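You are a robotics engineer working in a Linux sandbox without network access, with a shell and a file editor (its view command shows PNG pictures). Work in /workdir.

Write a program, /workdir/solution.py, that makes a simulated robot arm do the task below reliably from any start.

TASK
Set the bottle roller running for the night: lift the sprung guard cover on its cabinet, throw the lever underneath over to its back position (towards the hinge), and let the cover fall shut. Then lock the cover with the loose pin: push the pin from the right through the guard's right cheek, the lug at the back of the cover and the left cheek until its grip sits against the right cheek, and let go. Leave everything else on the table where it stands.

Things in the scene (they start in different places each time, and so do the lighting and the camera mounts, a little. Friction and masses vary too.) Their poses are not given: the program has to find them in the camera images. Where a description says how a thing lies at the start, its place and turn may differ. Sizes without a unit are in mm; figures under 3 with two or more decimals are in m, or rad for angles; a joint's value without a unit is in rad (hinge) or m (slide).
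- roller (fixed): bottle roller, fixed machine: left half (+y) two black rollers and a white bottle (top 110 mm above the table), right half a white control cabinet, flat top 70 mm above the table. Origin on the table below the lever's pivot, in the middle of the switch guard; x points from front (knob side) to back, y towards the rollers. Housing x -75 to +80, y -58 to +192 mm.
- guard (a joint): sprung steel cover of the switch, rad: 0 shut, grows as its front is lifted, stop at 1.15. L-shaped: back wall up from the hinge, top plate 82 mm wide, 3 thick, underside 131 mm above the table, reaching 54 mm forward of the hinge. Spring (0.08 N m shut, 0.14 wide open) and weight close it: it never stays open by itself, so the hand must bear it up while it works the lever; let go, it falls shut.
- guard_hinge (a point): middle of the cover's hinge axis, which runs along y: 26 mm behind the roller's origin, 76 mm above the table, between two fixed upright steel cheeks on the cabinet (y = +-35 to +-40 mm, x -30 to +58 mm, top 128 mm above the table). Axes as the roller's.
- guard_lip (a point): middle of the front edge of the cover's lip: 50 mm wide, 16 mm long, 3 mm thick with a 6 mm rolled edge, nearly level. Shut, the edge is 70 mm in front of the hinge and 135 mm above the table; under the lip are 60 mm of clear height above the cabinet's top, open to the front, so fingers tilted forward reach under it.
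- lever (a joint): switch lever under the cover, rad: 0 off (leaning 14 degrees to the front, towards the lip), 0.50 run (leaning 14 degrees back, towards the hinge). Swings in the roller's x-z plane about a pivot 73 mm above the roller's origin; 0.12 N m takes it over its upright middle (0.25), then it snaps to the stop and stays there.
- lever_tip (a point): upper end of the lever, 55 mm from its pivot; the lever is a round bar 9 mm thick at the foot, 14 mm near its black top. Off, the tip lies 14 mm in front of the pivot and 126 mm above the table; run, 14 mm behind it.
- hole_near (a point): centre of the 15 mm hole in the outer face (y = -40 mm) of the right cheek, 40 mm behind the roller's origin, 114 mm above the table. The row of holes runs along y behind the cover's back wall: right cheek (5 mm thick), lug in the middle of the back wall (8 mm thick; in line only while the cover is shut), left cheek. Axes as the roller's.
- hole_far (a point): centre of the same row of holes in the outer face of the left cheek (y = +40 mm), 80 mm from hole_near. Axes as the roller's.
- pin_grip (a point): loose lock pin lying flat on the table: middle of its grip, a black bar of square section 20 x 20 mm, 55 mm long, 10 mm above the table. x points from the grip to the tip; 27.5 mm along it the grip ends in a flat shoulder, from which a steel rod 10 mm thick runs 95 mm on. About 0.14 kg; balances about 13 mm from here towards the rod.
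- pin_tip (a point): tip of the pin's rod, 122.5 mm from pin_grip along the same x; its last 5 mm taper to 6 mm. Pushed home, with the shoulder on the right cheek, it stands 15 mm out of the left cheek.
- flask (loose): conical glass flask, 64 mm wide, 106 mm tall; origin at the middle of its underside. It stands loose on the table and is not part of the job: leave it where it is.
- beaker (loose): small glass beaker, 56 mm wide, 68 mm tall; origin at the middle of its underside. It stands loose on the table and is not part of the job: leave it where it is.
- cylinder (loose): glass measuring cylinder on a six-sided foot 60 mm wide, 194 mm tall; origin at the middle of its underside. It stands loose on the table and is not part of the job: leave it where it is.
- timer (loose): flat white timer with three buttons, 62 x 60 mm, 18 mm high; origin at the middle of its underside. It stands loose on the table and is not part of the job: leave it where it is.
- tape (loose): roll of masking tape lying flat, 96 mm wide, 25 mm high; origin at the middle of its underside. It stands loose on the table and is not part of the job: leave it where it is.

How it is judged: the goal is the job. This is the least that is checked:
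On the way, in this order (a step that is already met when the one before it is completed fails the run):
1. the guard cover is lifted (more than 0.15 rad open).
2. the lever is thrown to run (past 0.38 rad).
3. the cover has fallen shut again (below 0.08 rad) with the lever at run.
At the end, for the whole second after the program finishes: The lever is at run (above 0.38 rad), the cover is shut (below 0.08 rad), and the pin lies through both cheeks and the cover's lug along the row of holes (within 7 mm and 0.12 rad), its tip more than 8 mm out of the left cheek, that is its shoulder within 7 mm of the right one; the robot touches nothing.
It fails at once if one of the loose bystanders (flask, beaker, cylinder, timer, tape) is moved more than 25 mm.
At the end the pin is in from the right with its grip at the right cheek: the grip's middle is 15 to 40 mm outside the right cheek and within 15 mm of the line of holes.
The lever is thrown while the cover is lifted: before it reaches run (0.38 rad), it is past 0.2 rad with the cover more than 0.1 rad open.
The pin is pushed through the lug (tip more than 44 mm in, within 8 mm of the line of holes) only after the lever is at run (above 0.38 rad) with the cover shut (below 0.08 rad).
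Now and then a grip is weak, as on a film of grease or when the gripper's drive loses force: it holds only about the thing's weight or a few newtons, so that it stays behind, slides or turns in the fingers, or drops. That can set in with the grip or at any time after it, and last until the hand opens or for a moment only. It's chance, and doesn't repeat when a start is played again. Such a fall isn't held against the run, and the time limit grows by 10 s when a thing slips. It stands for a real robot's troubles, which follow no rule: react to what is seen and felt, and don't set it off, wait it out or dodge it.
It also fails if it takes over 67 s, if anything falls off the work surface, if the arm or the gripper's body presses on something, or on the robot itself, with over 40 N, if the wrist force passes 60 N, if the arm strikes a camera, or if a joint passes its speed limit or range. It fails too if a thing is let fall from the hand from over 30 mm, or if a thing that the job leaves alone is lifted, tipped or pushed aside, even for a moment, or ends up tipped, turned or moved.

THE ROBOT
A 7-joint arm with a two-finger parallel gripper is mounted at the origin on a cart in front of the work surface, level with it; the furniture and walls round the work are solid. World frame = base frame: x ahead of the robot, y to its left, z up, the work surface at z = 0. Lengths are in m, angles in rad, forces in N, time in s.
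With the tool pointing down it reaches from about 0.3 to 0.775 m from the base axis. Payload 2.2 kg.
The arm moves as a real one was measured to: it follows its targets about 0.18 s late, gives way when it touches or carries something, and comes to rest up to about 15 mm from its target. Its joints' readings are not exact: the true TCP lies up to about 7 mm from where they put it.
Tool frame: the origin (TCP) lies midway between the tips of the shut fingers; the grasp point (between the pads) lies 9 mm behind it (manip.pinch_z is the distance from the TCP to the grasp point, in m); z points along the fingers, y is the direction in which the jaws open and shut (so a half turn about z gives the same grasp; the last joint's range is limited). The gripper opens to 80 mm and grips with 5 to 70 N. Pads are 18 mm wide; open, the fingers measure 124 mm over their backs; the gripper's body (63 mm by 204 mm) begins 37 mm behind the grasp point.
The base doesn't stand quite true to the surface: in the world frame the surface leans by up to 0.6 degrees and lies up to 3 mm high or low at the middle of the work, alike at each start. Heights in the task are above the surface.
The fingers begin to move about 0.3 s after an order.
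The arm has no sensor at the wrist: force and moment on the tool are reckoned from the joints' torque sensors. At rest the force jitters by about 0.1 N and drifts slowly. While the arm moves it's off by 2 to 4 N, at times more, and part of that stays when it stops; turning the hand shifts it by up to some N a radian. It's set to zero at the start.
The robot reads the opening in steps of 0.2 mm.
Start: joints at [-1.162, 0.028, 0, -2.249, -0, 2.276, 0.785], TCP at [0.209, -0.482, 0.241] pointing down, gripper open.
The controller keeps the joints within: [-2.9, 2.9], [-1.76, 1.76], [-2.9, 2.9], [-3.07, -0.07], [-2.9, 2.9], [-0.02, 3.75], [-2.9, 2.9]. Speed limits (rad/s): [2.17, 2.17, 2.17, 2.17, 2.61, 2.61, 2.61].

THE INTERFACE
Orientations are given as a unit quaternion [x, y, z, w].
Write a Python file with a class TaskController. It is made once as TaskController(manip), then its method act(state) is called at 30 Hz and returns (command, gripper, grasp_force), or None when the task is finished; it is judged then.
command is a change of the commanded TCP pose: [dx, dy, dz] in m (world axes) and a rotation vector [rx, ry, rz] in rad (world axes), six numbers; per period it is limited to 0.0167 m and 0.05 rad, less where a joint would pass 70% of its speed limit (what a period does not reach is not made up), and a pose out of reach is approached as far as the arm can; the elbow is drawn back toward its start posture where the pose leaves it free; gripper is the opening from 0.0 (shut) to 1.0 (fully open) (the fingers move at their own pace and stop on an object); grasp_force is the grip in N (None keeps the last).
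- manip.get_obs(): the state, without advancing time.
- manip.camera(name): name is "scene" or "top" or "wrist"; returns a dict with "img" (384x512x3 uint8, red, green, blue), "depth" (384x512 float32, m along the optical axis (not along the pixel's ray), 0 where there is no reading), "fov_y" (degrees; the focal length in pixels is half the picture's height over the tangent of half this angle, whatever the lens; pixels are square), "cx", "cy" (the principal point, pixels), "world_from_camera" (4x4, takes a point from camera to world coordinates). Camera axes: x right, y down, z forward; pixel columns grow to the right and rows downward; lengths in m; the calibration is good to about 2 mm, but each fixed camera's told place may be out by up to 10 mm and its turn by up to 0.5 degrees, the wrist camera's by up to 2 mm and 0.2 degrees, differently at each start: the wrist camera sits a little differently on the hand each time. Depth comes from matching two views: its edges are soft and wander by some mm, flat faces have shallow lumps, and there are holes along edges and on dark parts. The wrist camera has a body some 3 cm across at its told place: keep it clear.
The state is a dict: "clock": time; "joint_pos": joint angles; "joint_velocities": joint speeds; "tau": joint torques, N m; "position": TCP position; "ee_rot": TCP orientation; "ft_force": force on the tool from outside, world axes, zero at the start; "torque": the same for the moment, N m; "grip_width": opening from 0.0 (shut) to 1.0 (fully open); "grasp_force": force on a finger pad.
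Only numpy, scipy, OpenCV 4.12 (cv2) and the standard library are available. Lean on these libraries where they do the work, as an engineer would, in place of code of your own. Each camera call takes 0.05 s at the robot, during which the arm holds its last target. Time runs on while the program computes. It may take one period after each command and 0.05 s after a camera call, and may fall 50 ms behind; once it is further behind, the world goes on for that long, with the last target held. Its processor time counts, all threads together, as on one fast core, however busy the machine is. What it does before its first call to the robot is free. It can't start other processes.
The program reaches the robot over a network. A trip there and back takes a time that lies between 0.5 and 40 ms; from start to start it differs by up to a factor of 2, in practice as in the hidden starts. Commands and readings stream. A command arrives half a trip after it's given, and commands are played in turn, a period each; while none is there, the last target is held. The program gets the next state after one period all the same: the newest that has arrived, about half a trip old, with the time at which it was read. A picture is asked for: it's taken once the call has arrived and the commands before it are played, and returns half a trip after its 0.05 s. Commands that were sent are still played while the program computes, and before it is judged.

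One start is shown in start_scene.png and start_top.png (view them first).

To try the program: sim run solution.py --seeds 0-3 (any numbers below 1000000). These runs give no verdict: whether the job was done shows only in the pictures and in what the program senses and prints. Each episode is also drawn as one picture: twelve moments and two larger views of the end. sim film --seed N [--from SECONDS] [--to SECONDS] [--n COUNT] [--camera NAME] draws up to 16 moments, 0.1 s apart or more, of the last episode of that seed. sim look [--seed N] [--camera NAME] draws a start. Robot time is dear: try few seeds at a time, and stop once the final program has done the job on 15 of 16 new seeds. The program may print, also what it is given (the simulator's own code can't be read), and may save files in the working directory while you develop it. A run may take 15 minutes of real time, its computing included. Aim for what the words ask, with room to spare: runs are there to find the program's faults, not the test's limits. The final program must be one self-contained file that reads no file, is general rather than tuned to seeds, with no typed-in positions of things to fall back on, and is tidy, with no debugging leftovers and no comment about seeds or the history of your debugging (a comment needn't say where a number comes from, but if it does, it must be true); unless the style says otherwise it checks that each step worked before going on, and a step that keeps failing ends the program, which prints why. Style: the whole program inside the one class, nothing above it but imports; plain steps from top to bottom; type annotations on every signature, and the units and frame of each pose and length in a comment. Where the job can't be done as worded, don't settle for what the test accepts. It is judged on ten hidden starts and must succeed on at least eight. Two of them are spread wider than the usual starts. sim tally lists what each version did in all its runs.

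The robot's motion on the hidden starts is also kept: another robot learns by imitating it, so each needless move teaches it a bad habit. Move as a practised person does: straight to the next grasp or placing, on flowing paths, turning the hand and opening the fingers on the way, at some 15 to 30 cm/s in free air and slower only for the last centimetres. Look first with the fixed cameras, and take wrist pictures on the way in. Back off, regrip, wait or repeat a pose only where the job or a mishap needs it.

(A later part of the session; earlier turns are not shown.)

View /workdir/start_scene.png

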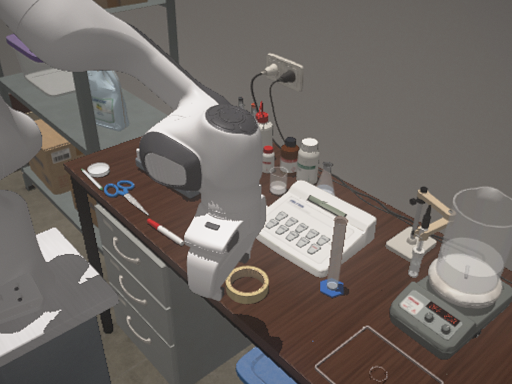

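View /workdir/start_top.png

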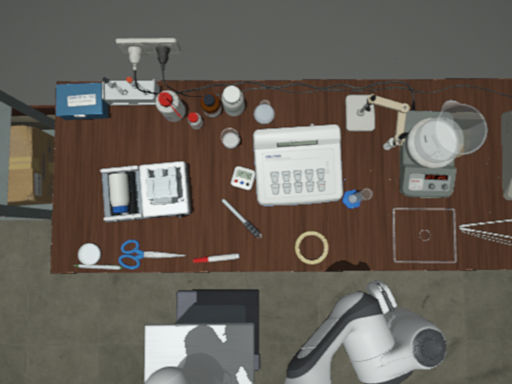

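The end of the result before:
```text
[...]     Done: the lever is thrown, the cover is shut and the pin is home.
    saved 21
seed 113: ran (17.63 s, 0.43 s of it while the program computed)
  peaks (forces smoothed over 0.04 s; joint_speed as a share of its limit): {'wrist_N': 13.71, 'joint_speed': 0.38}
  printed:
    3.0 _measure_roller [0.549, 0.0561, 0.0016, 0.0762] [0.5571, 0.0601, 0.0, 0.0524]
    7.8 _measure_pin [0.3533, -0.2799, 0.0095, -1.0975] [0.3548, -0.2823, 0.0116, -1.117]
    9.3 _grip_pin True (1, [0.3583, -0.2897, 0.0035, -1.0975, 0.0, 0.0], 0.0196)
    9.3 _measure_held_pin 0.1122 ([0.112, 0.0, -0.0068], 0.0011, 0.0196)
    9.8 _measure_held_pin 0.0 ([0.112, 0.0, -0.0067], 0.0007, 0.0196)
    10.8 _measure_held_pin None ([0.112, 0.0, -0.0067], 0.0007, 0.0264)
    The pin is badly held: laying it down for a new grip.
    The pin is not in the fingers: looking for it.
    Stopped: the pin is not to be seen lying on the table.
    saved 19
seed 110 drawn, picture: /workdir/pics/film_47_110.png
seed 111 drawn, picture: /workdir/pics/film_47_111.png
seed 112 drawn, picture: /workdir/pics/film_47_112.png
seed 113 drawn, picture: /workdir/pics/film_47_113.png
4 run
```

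```bash
cd /workdir && cat solution.py && ls pics | tail -30 && sim tally | tail -30
```

View /workdir/pics/film_47_113.png

```text
from typing import Any, Callable, Generator, Iterator

import cv2
import numpy as np
from scipy.ndimage import binary_closing, gaussian_filter1d, label
from scipy.spatial.transform import Rotation
from scipy.stats import binned_statistic, theilslopes


class TaskController:
    """Lifts the roller's guard cover, throws the lever, lets the cover shut and locks it with the pin.

    The steps are generators that yield one command a period.
    A frame is [x, y, z, yaw] (m, rad, world): an upright thing's origin and turn.
    A hand pose is [x, y, z, yaw, tilt, roll] (m, rad, world). Yaw is the heading of the tool's x axis,
    which is the wrist camera's side; tilt swings the fingertips from straight down towards that side.
    """

    # The arm: modified Denavit-Hartenberg rows [a (m), d (m), alpha (rad)], the last one out to the TCP.
    LINKS = ((0, 0.333, 0), (0, 0, -np.pi / 2), (0, 0.316, np.pi / 2), (0.0825, 0, np.pi / 2),
             (-0.0825, 0.384, -np.pi / 2), (0, 0, np.pi / 2), (0.088, 0, np.pi / 2), (0, 0.2192, 0))
    JOINT_SPEEDS = np.array([2.17, 2.17, 2.17, 2.17, 2.61, 2.61, 2.61])  # rad/s
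    PERIOD = 1 / 30  # s
    # True joint angle minus its reading (rad), from a calibration of this arm with its wrist camera.
    JOINT_OFFSETS = np.array([0, 0.003, 0.0027, -0.0005, 0.021, -0.0104, -0.0138])
    # How the arm follows its targets, fitted to recorded moves.
    JOINT_STIFFNESS = np.array([107, 51, 187, 23, 45, 54, 22])  # N m/rad
    HAND_STIFFNESS = np.array([375, 375, 375, 21, 21, 21])  # N/m, N m/rad
    JOINT_FRICTION = np.array([0.95, 1.4, 1.9, 1.7, 1.4, 1.05, 1.0])  # N m
    LAGS = np.array([0.01, 0.195, 0.38])  # s: the hand is kept at the mean of the plans made this long ago
    TRIM_LIMIT = np.array([0.02, 0.02, 0.02, 0.05, 0.05, 0.05])  # m, rad

    # The hand, in the tool frame (m). Boxes: [x of the middle, half x, half y, z of the lower face].
    HAND_BOXES = ((0, 0.011, 0.036, 0), (0, 0.032, 0.102, -0.046), (0.07, 0.022, 0.022, -0.072),
                  (0, 0.06, 0.06, -0.11))  # fingers, body, camera, wrist
    OPEN = 0.034  # m between the pads as they go round the pin
    PAD_FACE = 0.0087  # m, tool frame: x of the pads' sides that face the wrist camera

    # The roller, in its own frame (m). Blocks: [x0, x1, y0, y1, top]; the last two are the cover and its lip.
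    COVER_TOP = 0.134
    HOLE = np.array([0.040, -0.040, 0.114])  # centre of the hole in the right cheek's outer face
    ROLLER_BLOCKS = ((-0.075, 0.080, -0.058, 0.192, 0.066), (-0.050, 0.065, 0.108, 0.158, 0.104),
                     (0.029, 0.058, -0.040, 0.040, 0.095),
                     (-0.028, 0.030, -0.041, 0.041, COVER_TOP), (-0.047, -0.027, -0.025, 0.025, COVER_TOP))
    # Edges of the shut cover: the plate's front, the rolled lip, and short bits of their sides. [x0, y0, x1, y1, z]
    COVER_EDGES = np.array([
        [-0.028, -0.039, -0.028, 0.039, 0.1335],
        [-0.041, -0.023, -0.041, 0.023, 0.135], [-0.0467, -0.023, -0.0467, 0.023, 0.135],
        [-0.026, -0.041, -0.020, -0.041, 0.1335], [-0.026, 0.041, -0.020, 0.041, 0.1335],
        [-0.044, -0.025, -0.030, -0.025, 0.134], [-0.044, 0.025, -0.030, 0.025, 0.134]])

    # The pin, in its own frame (m): x of its shoulder, its tip and where it is held, close to its balance.
    SHOULDER, TIP, HOLD = 0.0275, 0.1225, 0.011
    LENGTH = TIP + SHOULDER  # m from the grip's rear end to the tip
    HOME = TIP - SHOULDER  # m the tip is past the right cheek's outer face when the pin is home
    # Edges of the lying pin's rod and grip: [x0, y0, x1, y1, z].
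    PIN_EDGES = np.array([
        [0.033, -0.005, 0.112, -0.005, 0], [0.033, 0.005, 0.112, 0.005, 0],
        [-0.022, -0.010, 0.022, -0.010, 0.007], [-0.022, 0.010, 0.022, 0.010, 0.007],
        [SHOULDER, -0.002, SHOULDER, 0.002, 0.007], [TIP, -0.001, TIP, 0.001, 0]])

    def __init__(self, manip: Any) -> None:
        self.manip = manip
        self.camera_shift = {"top": np.zeros(3), "wrist": np.zeros(3)}  # m, camera axes: true minus told place
        self.camera_axes: dict[str, np.ndarray] = {}  # 3x3, world: each camera's axes at its last picture
        self.opening = 0.08  # m, ordered gap between the pads
        self.grip_force = 50.0  # N
        self.side = 1  # +1 with the pin's rod on the camera's side of the fingers, -1 with it opposite
        self.tip = np.zeros(3)  # m, tool frame: the held pin's tip
        self.pitch = 0.0  # rad by which the held pin's rod rises towards the hand
        self.strokes: list[tuple] = []  # (change of hand pose, start, cruise, ramp), times in s along the path
        self.path_time = 0.0  # s
        self.recent: list[np.ndarray] = []  # rows [clock (s), planned hand pose]
        self.behind = np.zeros(3)  # m, world axes: from the hand to where it should be by now
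        self.trim = np.zeros(6)  # m, rad, world axes: added to the plan
        self.leaning = np.zeros(7)  # -1 to 1: the way each joint is being turned
        self.steps = self._job()

    def act(self, state: dict[str, Any]) -> tuple | None:
        """Read the state and give this period's command; None once the job is over."""
        self.state = state
        self.read_hand, self.jacobian = self._kinematics(state["joint_pos"])  # 4x4, m, world: as the joints read
        self.hand = self._kinematics(state["joint_pos"] + self.JOINT_OFFSETS)[0]  # 4x4, m, world: as it truly is
        self.true_from_read = self.hand @ np.linalg.inv(self.read_hand)
        self.width = state["grip_width"] * 0.08  # m between the pads
        try:
            return next(self.steps, None)
        except RuntimeError as why:
            print(f"Stopped: {why}.")
            return None

    # ------------------------------------------------------------------ the job

    def _job(self) -> Iterator[tuple]:
        """The whole job, with fresh tries for the pin if it slips."""
        self._survey()
        yield from self._go_to_guard()
        yield from self._throw_lever()
        yield from self._let_cover_shut()
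        for _ in range(4):
            inserted = ((yield from self._pick_up_pin()) and (yield from self._carry_pin())
                        and (yield from self._insert_pin()))
            if inserted and (yield from self._leave_pin_home()):
                print("Done: the lever is thrown, the cover is shut and the pin is home.")
                return
            yield from self._recover_pin()
        raise RuntimeError("the pin did not get into the holes in four tries")

    def _survey(self) -> None:
        """From the start pose, find the roller, the pin and all that stands in the way."""
        self.commanded = self.read_hand  # 4x4, m, world: the robot's target
        self.goal = self.start = self._hand_pose(near_yaw=0.0)  # hand poses: end of the path, and its start
        picture = self._picture("top")
        table = self._level(picture, np.r_[picture["pose"][:2, 3], 0], 0.5, 0.03)
        if table is None:
            raise RuntimeError("the top camera does not show the table")
        cloud = picture["cloud"]
        cloud[..., 2] -= (cloud[..., :2] - picture["pose"][:2, 3]) @ table[:2] + table[2]
        self.roller = self._find_roller(picture)  # frame
        self.pin = self._find_pin(picture)  # frame of the lying pin
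        if self.pin is None:
            raise RuntimeError("the top camera does not show the pin")
        self.obstacles, self.table_front = self._find_obstacles(picture)  # points, and an x (m, world)
        self.table_height = table[2]  # m, world, as the top camera has it
        self._calibrate_wrist_camera()

    def _at_guard(self, x: float, z: float) -> np.ndarray:
        """Hand pose with the fingers tilted forward and their tips at (x, 0, z) (m, roller frame)."""
        return np.r_[self._to_world(self.roller, [x, 0, z]), self.roller[3], 0.32, 0]

    def _fingertips(self) -> np.ndarray:
        """Where the fingertips are (m, roller frame)."""
        return self._to_frame(self.roller, self.hand[:3, 3])

    def _go_to_guard(self) -> Iterator[tuple]:
        """Swing to the front of the guard, shutting the fingers, and measure the guard on the way in."""
        self.opening = 0.002
        front = self._at_guard(-0.08, 0.145)
        # An arc round the base keeps the shoulder away from its singular, upright posture.
        middle = (self.start + front) / 2
        middle[:2] *= (np.hypot(*self.start[:2]) + np.hypot(*front[:2]) + 0.03) / 2 / np.hypot(*middle[:2])
        middle[2] = front[2] + 0.02
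        self._head_for(middle)
        self._head_for(front, overlap=0.45)
        yield from self._wait(lambda: self._time_left() <= 0 or self._fingertips()[1] > -0.03, 8.0)
        for _ in range(4):
            roller = self._measure_roller(self._picture("wrist"), self.roller, 0.028)
            if roller is not None:
                break
            yield from self._wait(lambda: False, 0.3)
        else:
            raise RuntimeError("the wrist camera does not show the shut guard")
        # What the top camera saw is out by about as much as the roller was.
        shift = roller[:3] - self.roller[:3]  # m, world
        self.obstacles += shift
        self.pin[:3] += shift
        self.camera_shift["top"] = self.camera_axes["top"].T @ (shift - [0, 0, self.table_height])
        self.roller = roller

    def _throw_lever(self) -> Iterator[tuple]:
        """Reach under the lip, lift it, and with the cover riding on the fingers push the lever over."""
        # The rising lip drags the fingers up by some mm, so they aim that much below their best height.
        for lower in (0.0, 0.003, 0.006):  # m
            self._head_for(self._at_guard(-0.058, 0.104 - lower), speed=0.1, ramp=0.35)
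            self._head_for(self._at_guard(-0.007, 0.115 - lower), speed=0.045, ramp=0.3, overlap=0.2)
            square = True  # whether the fingertips stay squarely behind the lever, below its top
            while self._time_left() > -1.5 and self._fingertips()[0] < -0.011:
                yield from self._step()
                x, y, z = self._fingertips()
                square &= x < -0.03 or (abs(y) < 0.008 and z < 0.1205 + 0.17 * (x + 0.03))
            # The lever is upright, and snaps over, as the fingertips pass x = -0.015.
            if square and self._fingertips()[0] > -0.012 and self._cover_rise() > 0.009:
                return
        raise RuntimeError("the lever could not be pushed over under the lifted cover")

    def _let_cover_shut(self) -> Iterator[tuple]:
        """Draw the fingers out, so that the cover sinks with them, and see that it is shut."""
        self._head_for(self._at_guard(-0.066, 0.122), speed=0.09, ramp=0.3)
        yield from self._wait(lambda: self._fingertips()[0] < -0.055, 3.0)
        for _ in range(4):
            if abs(self._cover_rise()) < 0.003:
                return
            yield from self._wait(lambda: False, 0.2)
        raise RuntimeError("the cover has not fallen shut")

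    def _grasp_pose(self, pin: np.ndarray, hold: float, yaw: float, height: float, roll: float) -> np.ndarray:
        """Hand pose on a lying pin (frame), hold (m) along it, heading near yaw, fingertips height (m) up."""
        turn = (pin[3] - yaw + np.pi / 2) % np.pi - np.pi / 2
        pose = np.r_[self._to_world(pin, [hold, 0, 0]), yaw + turn, 0, roll]
        pose[:3] += self._matrix(pose)[:3, 2] * (0.01 - height)
        return pose

    def _choose_grasp(self, pin: np.ndarray, hold: float) -> tuple[float, int, tuple[float, float, float]]:
        """The grasp hold (m) along a lying pin (frame) that is clear, in the wrist's range and turns least.

        Gives its room (m), the rod's side, and its yaw (rad), height (m) and roll (rad).
        """
        def overturn(place: np.ndarray, yaw: float) -> float:
            """Rad by which the last joint would come too near its limit at a place (m, world) and yaw."""
            return max(0.0, abs(np.arctan2(place[1], place[0]) + np.pi / 4 - yaw) - 2.65)

        points = self._obstacles_near(pin, 0.22)
        options = []
        for half_turns in range(-2, 3):
            yaw, side = pin[3] + half_turns * np.pi, -1 if half_turns % 2 else 1
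            if overturn(pin, yaw) > 0.2:
                continue
            last_yaw = self.roller[3] + side * np.pi / 2
            cost = abs(yaw - self.goal[3]) + abs(last_yaw - yaw)
            cost += 30 * (overturn(pin, yaw) + overturn(self._to_world(self.roller, self.HOLE), last_yaw))
            for height, roll in ((0.004, 0), (0.007, 0), (0.007, 0.12), (0.007, -0.12), (0.01, 0.26), (0.01, -0.26)):
                room = self._clearances(self._grasp_pose(pin, hold, yaw, height, roll), points).min(initial=1.0)
                awkward = 100 * height + 15 * abs(roll) + 500 * max(0.0, 0.006 - room) + 20 * (room < 0.002)
                options.append((cost + awkward, room, side, (yaw, height, roll)))
        return min(options)[1:]

    def _grip_pin(self, hold: float, grasp: tuple[float, float, float]) -> Generator[tuple, None, bool]:
        """Go to the lying pin, measure it on the way down and shut the fingers hold (m) along it.

        grasp: yaw (rad), height (m) and roll (rad). Tells whether there is something between the fingers.
        """
        self.opening, self.grip_force = self.OPEN, 50.0
        hover = np.array([0, 0, 0.04, 0, 0, 0])  # m, world
        above = self._grasp_pose(self.pin, hold, *grasp) + hover
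        self._travel(above, above)
        yield from self._wait(lambda: self._time_left() < 0.75 and above[2] - 0.008 < self.hand[2, 3] < 0.14
                              and np.linalg.norm(self.hand[:2, 3] - above[:2]) < 0.025
                              and abs(self._hand_pose(above[3])[3] - above[3]) < 0.25, 8.0)
        for _ in range(2):
            pin = self._measure_pin(self._picture("wrist"), self.pin)
            if pin is not None:
                break
            yield from self._wait(lambda: False, 0.25)
        else:
            return False
        self.pin = pin
        self.grasp = self._grasp_pose(pin, hold, *grasp)  # hand pose
        self._head_for(self.grasp + hover, ramp=0.22)
        self._head_for(self.grasp, speed=0.09, ramp=0.35, overlap=0.35)
        yield from self._wait(lambda: np.linalg.norm(self.hand[:3, 3] - self.grasp[:3]) < 0.007, 2.5)
        self.opening = 0.0
        yield from self._wait(lambda: self.width < 0.0215, 1.5)
        yield from self._wait(lambda: self.state["grasp_force"] > 20, 0.3)
        return self.width > 0.006

    def _slide_pin_clear(self) -> Generator[tuple, None, bool]:
        """Take a hemmed-in pin by its rod and slide it to where its grip is in reach; tell whether it went."""
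        for hold in (0.05, 0.07, 0.09, 0.11):  # m, pin frame
            room, self.side, grasp = self._choose_grasp(self.pin, hold)
            shift = self._free_slide(hold, grasp) if room > 0.008 and grasp[2] == 0 else None
            if shift is not None:
< truncated lines 252-694 >
...ddle = np.mean([np.percentile(y[pad], [10, 90]) for pad in pads])
        front = np.median(x[face & (np.abs(np.abs(y - middle) - 0.0475) < 0.0035)])
        shift = np.array([self.PAD_FACE - front, -middle, 0])  # m, tool frame
        self.mount[:3, 3] += shift
        self.camera_shift["wrist"] = self.mount[:3, :3].T @ shift

    def _points_in_hand(self, picture: dict[str, Any]) -> np.ndarray:
        """A wrist picture's points (m, tool frame)."""
        to_tool = self.mount @ np.linalg.inv(picture["pose"])
        return cv2.transform(self._points(picture, 1)[None], to_tool[:3])[0]

    # ------------------------------------------------------------------ finding the roller

    def _find_roller(self, picture: dict[str, Any]) -> np.ndarray:
        """The roller's frame [x, y, z, yaw] (m, rad, world), matched in the top camera's height map."""
        cell, corner, half = 0.004, np.array([0.25, -0.7]), 52  # m; m, world; cells
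        points = self._points(picture, 1)
        index = np.round((points[:, :2] - corner) / cell).astype(int)
        inside = (index >= 0).all(axis=1) & (index < [170, 330]).all(axis=1)
        heights = np.full((170, 330), -1, np.float32)
        np.maximum.at(heights, tuple(index[inside].T), points[inside, 2])
        heights = np.clip(np.where(heights == -1, cv2.dilate(heights, np.ones((3, 3))), heights), 0, 0.16)
        grid = np.stack([*np.mgrid[-35:36, -half:half + 1], np.zeros((71, 2 * half + 1))], axis=-1) * cell
        middle = np.array([0, 0.06, 0])  # m, roller frame: the template's centre
        best = (np.inf, None)
        for yaw in np.radians(np.arange(-45, 46, 3)):
            x, y, _ = np.moveaxis(self._to_frame(np.array([0, 0, 0, yaw]), grid) + middle, -1, 0)
            model = np.zeros(x.shape, np.float32)
            for x0, x1, y0, y1, top in self.ROLLER_BLOCKS:
                model[(x > x0) & (x < x1) & (y > y0) & (y < y1)] = top
            cost, _, (column, row), _ = cv2.minMaxLoc(cv2.matchTemplate(heights, model, cv2.TM_SQDIFF_NORMED))
            if cost < best[0]:
                centre = np.r_[corner + cell * np.array([row + 35, column + half]), 0, yaw]
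                best = (cost, np.r_[self._to_world(centre, -middle), yaw])
        if best[0] > 0.35:
            raise RuntimeError("the top camera does not show the roller")
        return best[1]

    def _find_obstacles(self, picture: dict[str, Any]) -> tuple[np.ndarray, float]:
        """Points (m, world) on top of all that stands on the table but the pin, and the x of its front edge."""
        cloud = picture["cloud"]
        heights = cv2.medianBlur(np.nan_to_num(cloud[..., 2], nan=-1), 3)
        wood = (np.abs(heights) < 0.009) & (picture["tint"] > 0.08) & np.isfinite(cloud[..., 0])
        bare = wood & (picture["bright"] < np.median(picture["bright"][wood]) + 0.5)
        front = np.percentile(cloud[bare, 0], 0.5)
        # The thin rims of glassware read low, and so do flat things.
        disc = cv2.getStructuringElement(cv2.MORPH_ELLIPSE, (9, 9))
        thin = cv2.morphologyEx(np.maximum(heights, 0), cv2.MORPH_TOPHAT, disc) > 0.01
        heights[(thin & (heights > 0.032) & (heights < 0.06)) | (heights > 0.148)] += 0.028
        points = np.dstack([cloud[..., :2], np.maximum(heights, 0.026)])[~bare & (heights > 0.007)]
        x, y, z = self._to_frame(self.pin, points).T
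        on_pin = (np.abs(y) < 0.022) & (x > -0.05) & (x < 0.135) & (z < 0.03)
        points = points[~on_pin & (points[:, 0] > front) & (np.hypot(points[:, 0], points[:, 1]) < 0.95)]
        points = points[np.argsort(-points[:, 2])]
        highest_in_cell = np.unique(np.round(points[:, :2] / 0.008) @ [1000, 1], return_index=True)[1]
        return points[highest_in_cell].astype(float), front

    def _cover_rise(self) -> float:
        """Look how far (m) the front of the cover's plate stands above its shut height; NaN if it is not seen."""
        x, y, z = self._to_frame(self.roller, self._points(self._picture("wrist"), 3)).T
        beside_lip = (np.abs(x) < 0.03) & (np.abs(y) > 0.027) & (np.abs(y) < 0.038)
        return np.percentile(z[beside_lip], 85) - self.COVER_TOP if beside_lip.sum() > 50 else np.nan

    def _measure_roller(self, picture: dict[str, Any], roller: np.ndarray, reach: float) -> np.ndarray | None:
        """Refine the roller's frame (m, rad, world), known to within reach (m), on its shut cover."""
        x, y, z = self._to_frame(roller, self._points(picture, 3)).T
        plate = (np.abs(x) < 0.025) & (np.abs(y) < 0.035) & (np.abs(z - self.COVER_TOP) < 0.015)
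        if plate.sum() < 200:
            return None
        roller = roller + [0, 0, np.median(z[plate]) - self.COVER_TOP, 0]

        # Match the cover's outline in depth, then its edges in colour.
        cell = 0.001  # m
        margin = int(reach / cell)
        i, j = np.mgrid[-56 - margin:41 + margin, -52 - margin:53 + margin]
        grid = self._to_world(roller, np.stack([i * cell, j * cell, np.full(i.shape, self.COVER_TOP)], axis=-1))
        above = self._sample(picture, picture["cloud"][..., 2], grid) - grid[..., 2]
        level = (np.abs(above) < 0.004).astype(np.float32) - (above < -0.004)
        window = np.stack([i, j, 0 * i], axis=-1)[margin:-margin, margin:-margin] * cell
        matches = []
        for turn in (-0.06, -0.03, 0.0, 0.03, 0.06):
            x, y, _ = np.moveaxis(self._to_frame(np.array([0, 0, 0, turn]), window), -1, 0)
            outline = np.full(x.shape, -1, np.float32)
            for x0, x1, y0, y1, _ in self.ROLLER_BLOCKS[-2:]:
                outline[(x > x0) & (x < x1) & (y > y0) & (y < y1)] = 1
            _, score, _, (column, row) = cv2.minMaxLoc(cv2.matchTemplate(level, outline, cv2.TM_CCORR))
            matches.append((score, row, column, turn))
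        score, row, column, turn = max(matches)
        seen = np.abs(level[row:row + window.shape[0], column:column + window.shape[1]]).sum()
        if seen < 0.2 * window[..., 0].size or score < 0.7 * seen:
            return None
        shift = [(row - margin) * cell, (column - margin) * cell, 0]
        roller = np.r_[self._to_world(roller, shift), roller[3] + turn]
        for edge_reach in (0.003, 0.002, 0.0015):
            if roller is not None:
                roller = self._fit_edges(picture, roller, self.COVER_EDGES, edge_reach)
        return roller

    # ------------------------------------------------------------------ finding the pin

    def _pin_scores(self, picture: dict[str, Any], frames: np.ndarray) -> np.ndarray:
        """How much each frame [x, y, z, yaw] (m, rad, world) looks like a dark grip with a bright rod."""
        along = np.array([-0.021, -0.007, 0.007, 0.021, 0.035, 0.054, 0.074, 0.094, 0.114])  # m, pin frame
        beside = np.where(along < self.SHOULDER, 0.017, 0.012)  # m, pin frame
        x, y = np.tile(along, 3), np.r_[0 * beside, beside, -beside]
        c, s = np.cos(frames[:, 3:]), np.sin(frames[:, 3:])
        points = frames[:, None, :3] + np.stack([c * x - s * y, s * x + c * y, 0 * c * x], axis=-1)
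        tint, bright = (self._sample(picture, picture[layer], points).reshape(-1, 3, len(along))
                        for layer in ("tint", "bright"))
        ground = np.fmin(tint[:, 1], tint[:, 2])
        greyer = np.clip(1.6 * (ground - tint[:, 0]) / (ground + tint[:, 0] + 0.03), -1, 1)
        brighter = np.clip((bright[:, 0] - np.fmax(bright[:, 1], bright[:, 2])) / 0.5, -1, 1)
        rod = np.nan_to_num((greyer + brighter)[:, 4:] / 2, nan=0.3).mean(axis=1)
        darker = np.clip((np.fmax.reduce(bright[:, 0, 4:], axis=1)[:, None] - bright[:, 0, :4]) / 0.6, -1, 1)
        grip = np.nan_to_num(np.minimum(greyer[:, :4], darker), nan=0.3).mean(axis=1)
        return (np.minimum(rod, grip) + rod + grip) / 3

    def _find_pin(self, picture: dict[str, Any]) -> np.ndarray | None:
        """The lying pin's frame [x, y, z, yaw] (m, rad, world; the grip's middle) in a top picture."""
        x, y, z = np.moveaxis(picture["cloud"], -1, 0)
        grey = cv2.erode((picture["tint"] < 0.09).astype(np.uint8), np.ones((2, 2))) > 0
        dark = picture["bright"] < cv2.dilate(picture["bright"], np.ones((21, 21))) - 0.4
        spots = picture["cloud"][grey & dark & (np.abs(z - 0.015) < 0.025) & (x > 0.25) & (np.hypot(x, y) < 0.8)]
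        if len(spots) == 0:
            return None
        spots[:, 2] = 0.01
        yaws = np.radians(np.arange(-180, 180, 4))
        ahead = np.stack([np.cos(yaws), np.sin(yaws), 0 * yaws], axis=-1)
        grip, *rod = (self._sample(picture, picture["bright"], spots[:, None] + k * ahead) for k in (0, 0.05, 0.1))
        spot, yaw = np.nonzero(np.minimum(*rod) > grip + 0.3)
        if len(spot) == 0:
            return None
        frames = np.c_[spots[spot], yaws[yaw]]
        scores = np.concatenate([self._pin_scores(picture, part)
                                 for part in np.array_split(frames, len(frames) // 30000 + 1)])
        return frames[scores.argmax()] if scores.max() > 0.77 else None

    def _measure_pin(self, picture: dict[str, Any], pin: np.ndarray) -> np.ndarray | None:
        """Refine the lying pin's frame (m, rad, world) in a wrist picture."""
        table = self._level(picture, pin[:3] - [0, 0, 0.01], 0.12, 0.015)
        if table is None:
            return None
        shifts = np.mgrid[-0.021:0.022:0.003, -0.021:0.022:0.003, 0:1, -0.15:0.16:0.05].reshape(4, -1).T
        frames = np.r_[pin[:2], table[2] + 0.01, pin[3]] + shifts
        scores = self._pin_scores(picture, frames)
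        if scores.max() < 0.45:
            return None
        pin = frames[scores > scores.max() - 0.03].mean(axis=0)
        for reach in (0.006, 0.003):
            if pin is not None:
                pin = self._fit_edges(picture, pin, self.PIN_EDGES, reach)
        return pin

    @staticmethod
    def _straight_run(along: np.ndarray, height: np.ndarray, first: float, last: float) -> tuple | None:
        """Follow the straight top of a profile (points in m) outwards from the stretch first to last (m).

        Gives the run's line [slope, height at 0] and its two ends along the profile (m), or None.
        """
        if len(along) < 200:
            return None
        edges = np.arange(first - 0.06, last + 0.06, 0.001)
        levels = binned_statistic(along, height, "median", edges).statistic
        places = edges[:-1] + 0.0005
        run = (places > first) & (places < last) & np.isfinite(levels)
        if run.sum() < 8:
            return None
        line = theilslopes(levels[run], places[run], method="joint")[:2]
        for _ in range(2):
            parts, _ = label(binary_closing(np.abs(levels - np.polyval(line, places)) < 0.0012, np.ones(3)))
            part = parts[np.searchsorted(places, (first + last) / 2)]
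            ends = places[parts == part][[0, -1]]
            run = (places > ends[0] + 0.002) & (places < ends[1] - 0.002) & np.isfinite(levels)
            if part == 0 or run.sum() < 14:
                return None
            line = np.polyfit(places[run], levels[run], 1)
        return line, ends[0] - 0.0005, ends[1] + 0.0005

    def _measure_held_pin(self) -> float | None:
        """Look at how the pin sits in the fingers; give how far (m) its tip has moved since the last look.

        Sets the tip (m, tool frame) and the pitch (rad, tip towards the hand); None if it sits too badly.
        """
        if not self._holding():
            return None
        x, y, z = self._points_in_hand(self._picture("wrist")).T
        strip = (np.abs(y) < (0.002 if self.side > 0 else 0.005)) & (x > -0.004) & (x < 0.076) & (z < 0.03)
        # The camera sees either the rod from the shoulder on, or the grip up to its rear end.
        run = self._straight_run(x[strip], -z[strip], *((0.04, 0.07) if self.side > 0 else (0.0, 0.02)))
        if run is None:
            return None
        line, near_end, far_end = run
        end, radius, to_tip = (near_end, 0.0048, self.HOME) if self.side > 0 else (far_end, 0.01, -self.LENGTH)
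        c, s = np.cos(np.arctan(line[0])), np.sin(np.arctan(line[0]))
        tip = np.array([end + radius * s + to_tip * c, 0, -np.polyval(line, end) + radius * c - to_tip * s])
        pitch = self.side * np.arctan(line[0])
        if abs(pitch) > 0.22 or not 0.107 < abs(tip[0]) < 0.127 or line[1] - radius < -0.004:
            return None
        slid = float(np.linalg.norm(tip - self.tip))
        self.tip, self.pitch = tip, pitch
        return slid

    def _measure_pin_in_holes(self, picture: dict[str, Any]) -> tuple[float, float, float] | None:
        """From the grip beside the right cheek: the tip's depth and rise (m from the hole) and the pitch (rad)."""
        x, y, z = (self._to_frame(self.roller, self._points(picture, 1)) - self.HOLE).T
        strip = (np.abs(x) < 0.004) & (y < -0.004) & (np.abs(z) < 0.025)
        for gap in (0.0, 0.025):  # m between shoulder and cheek, roughly
            run = self._straight_run(y[strip], z[strip], -0.045 - gap, -0.022 - gap)
            if run is not None and run[2] - run[1] > 0.035:
                line, rear_end, _ = run
                depth = rear_end + self.LENGTH * np.cos(line[0])
                return depth, np.polyval(line, depth) - 0.01, line[0]
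        return None
film_27_1.png
film_27_2.png
film_29_0.png
film_29_6.png
film_33_15.png
film_33_2.png
film_33_23.png
film_33_9.png
film_35_2.png
film_35_9.png
film_36_9.png
film_42_100.png
film_42_101.png
film_42_102.png
film_42_103.png
film_42_104.png
film_42_105.png
film_43_105.png
film_47_110.png
film_47_111.png
film_47_112.png
film_47_113.png
film_9_0.png
look_1.png
look_2.png
part_0_6.png
version 1, grab.py: 24 runs, on seeds 0-23; peak wrist force 0 N, highest fall 0 mm, largest shift of a thing to be left alone 0 mm
version 2, ex1.py: 1 runs, on seeds 0; peak wrist force 32 N, highest fall 0 mm, largest shift of a thing to be left alone 0 mm
version 3, cal.py: 2 runs, on seeds 1-2; peak wrist force 2 N, highest fall 0 mm, largest shift of a thing to be left alone 0 mm
version 4, dev.py: 2 runs, on seeds 0,6; peak wrist force 15 N, highest fall 0 mm, largest shift of a thing to be left alone 0 mm
version 5, dev.py: 4 runs, on seeds 2,9,15,23; peak wrist force 13 N, highest fall 0 mm, largest shift of a thing to be left alone 0 mm
version 6, dev.py: 2 runs, on seeds 2,9; peak wrist force 8 N, highest fall 0 mm, largest shift of a thing to be left alone 0 mm
version 7, dev.py: 1 runs, on seeds 9; peak wrist force 8 N, highest fall 0 mm, largest shift of a thing to be left alone 0 mm
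version 8, dev.py: 6 runs, on seeds 100-105; peak wrist force 9 N, highest fall 0 mm, largest shift of a thing to be left alone 0 mm
version 9, dev.py: 1 runs, on seeds 105; peak wrist force 6 N, highest fall 0 mm, largest shift of a thing to be left alone 0 mm
version 10, dev.py: 4 runs, on seeds 110-113; peak wrist force 14 N, highest fall 59 mm, largest shift of a thing to be left alone 0 mm
The program as it stands hasn't run.
```

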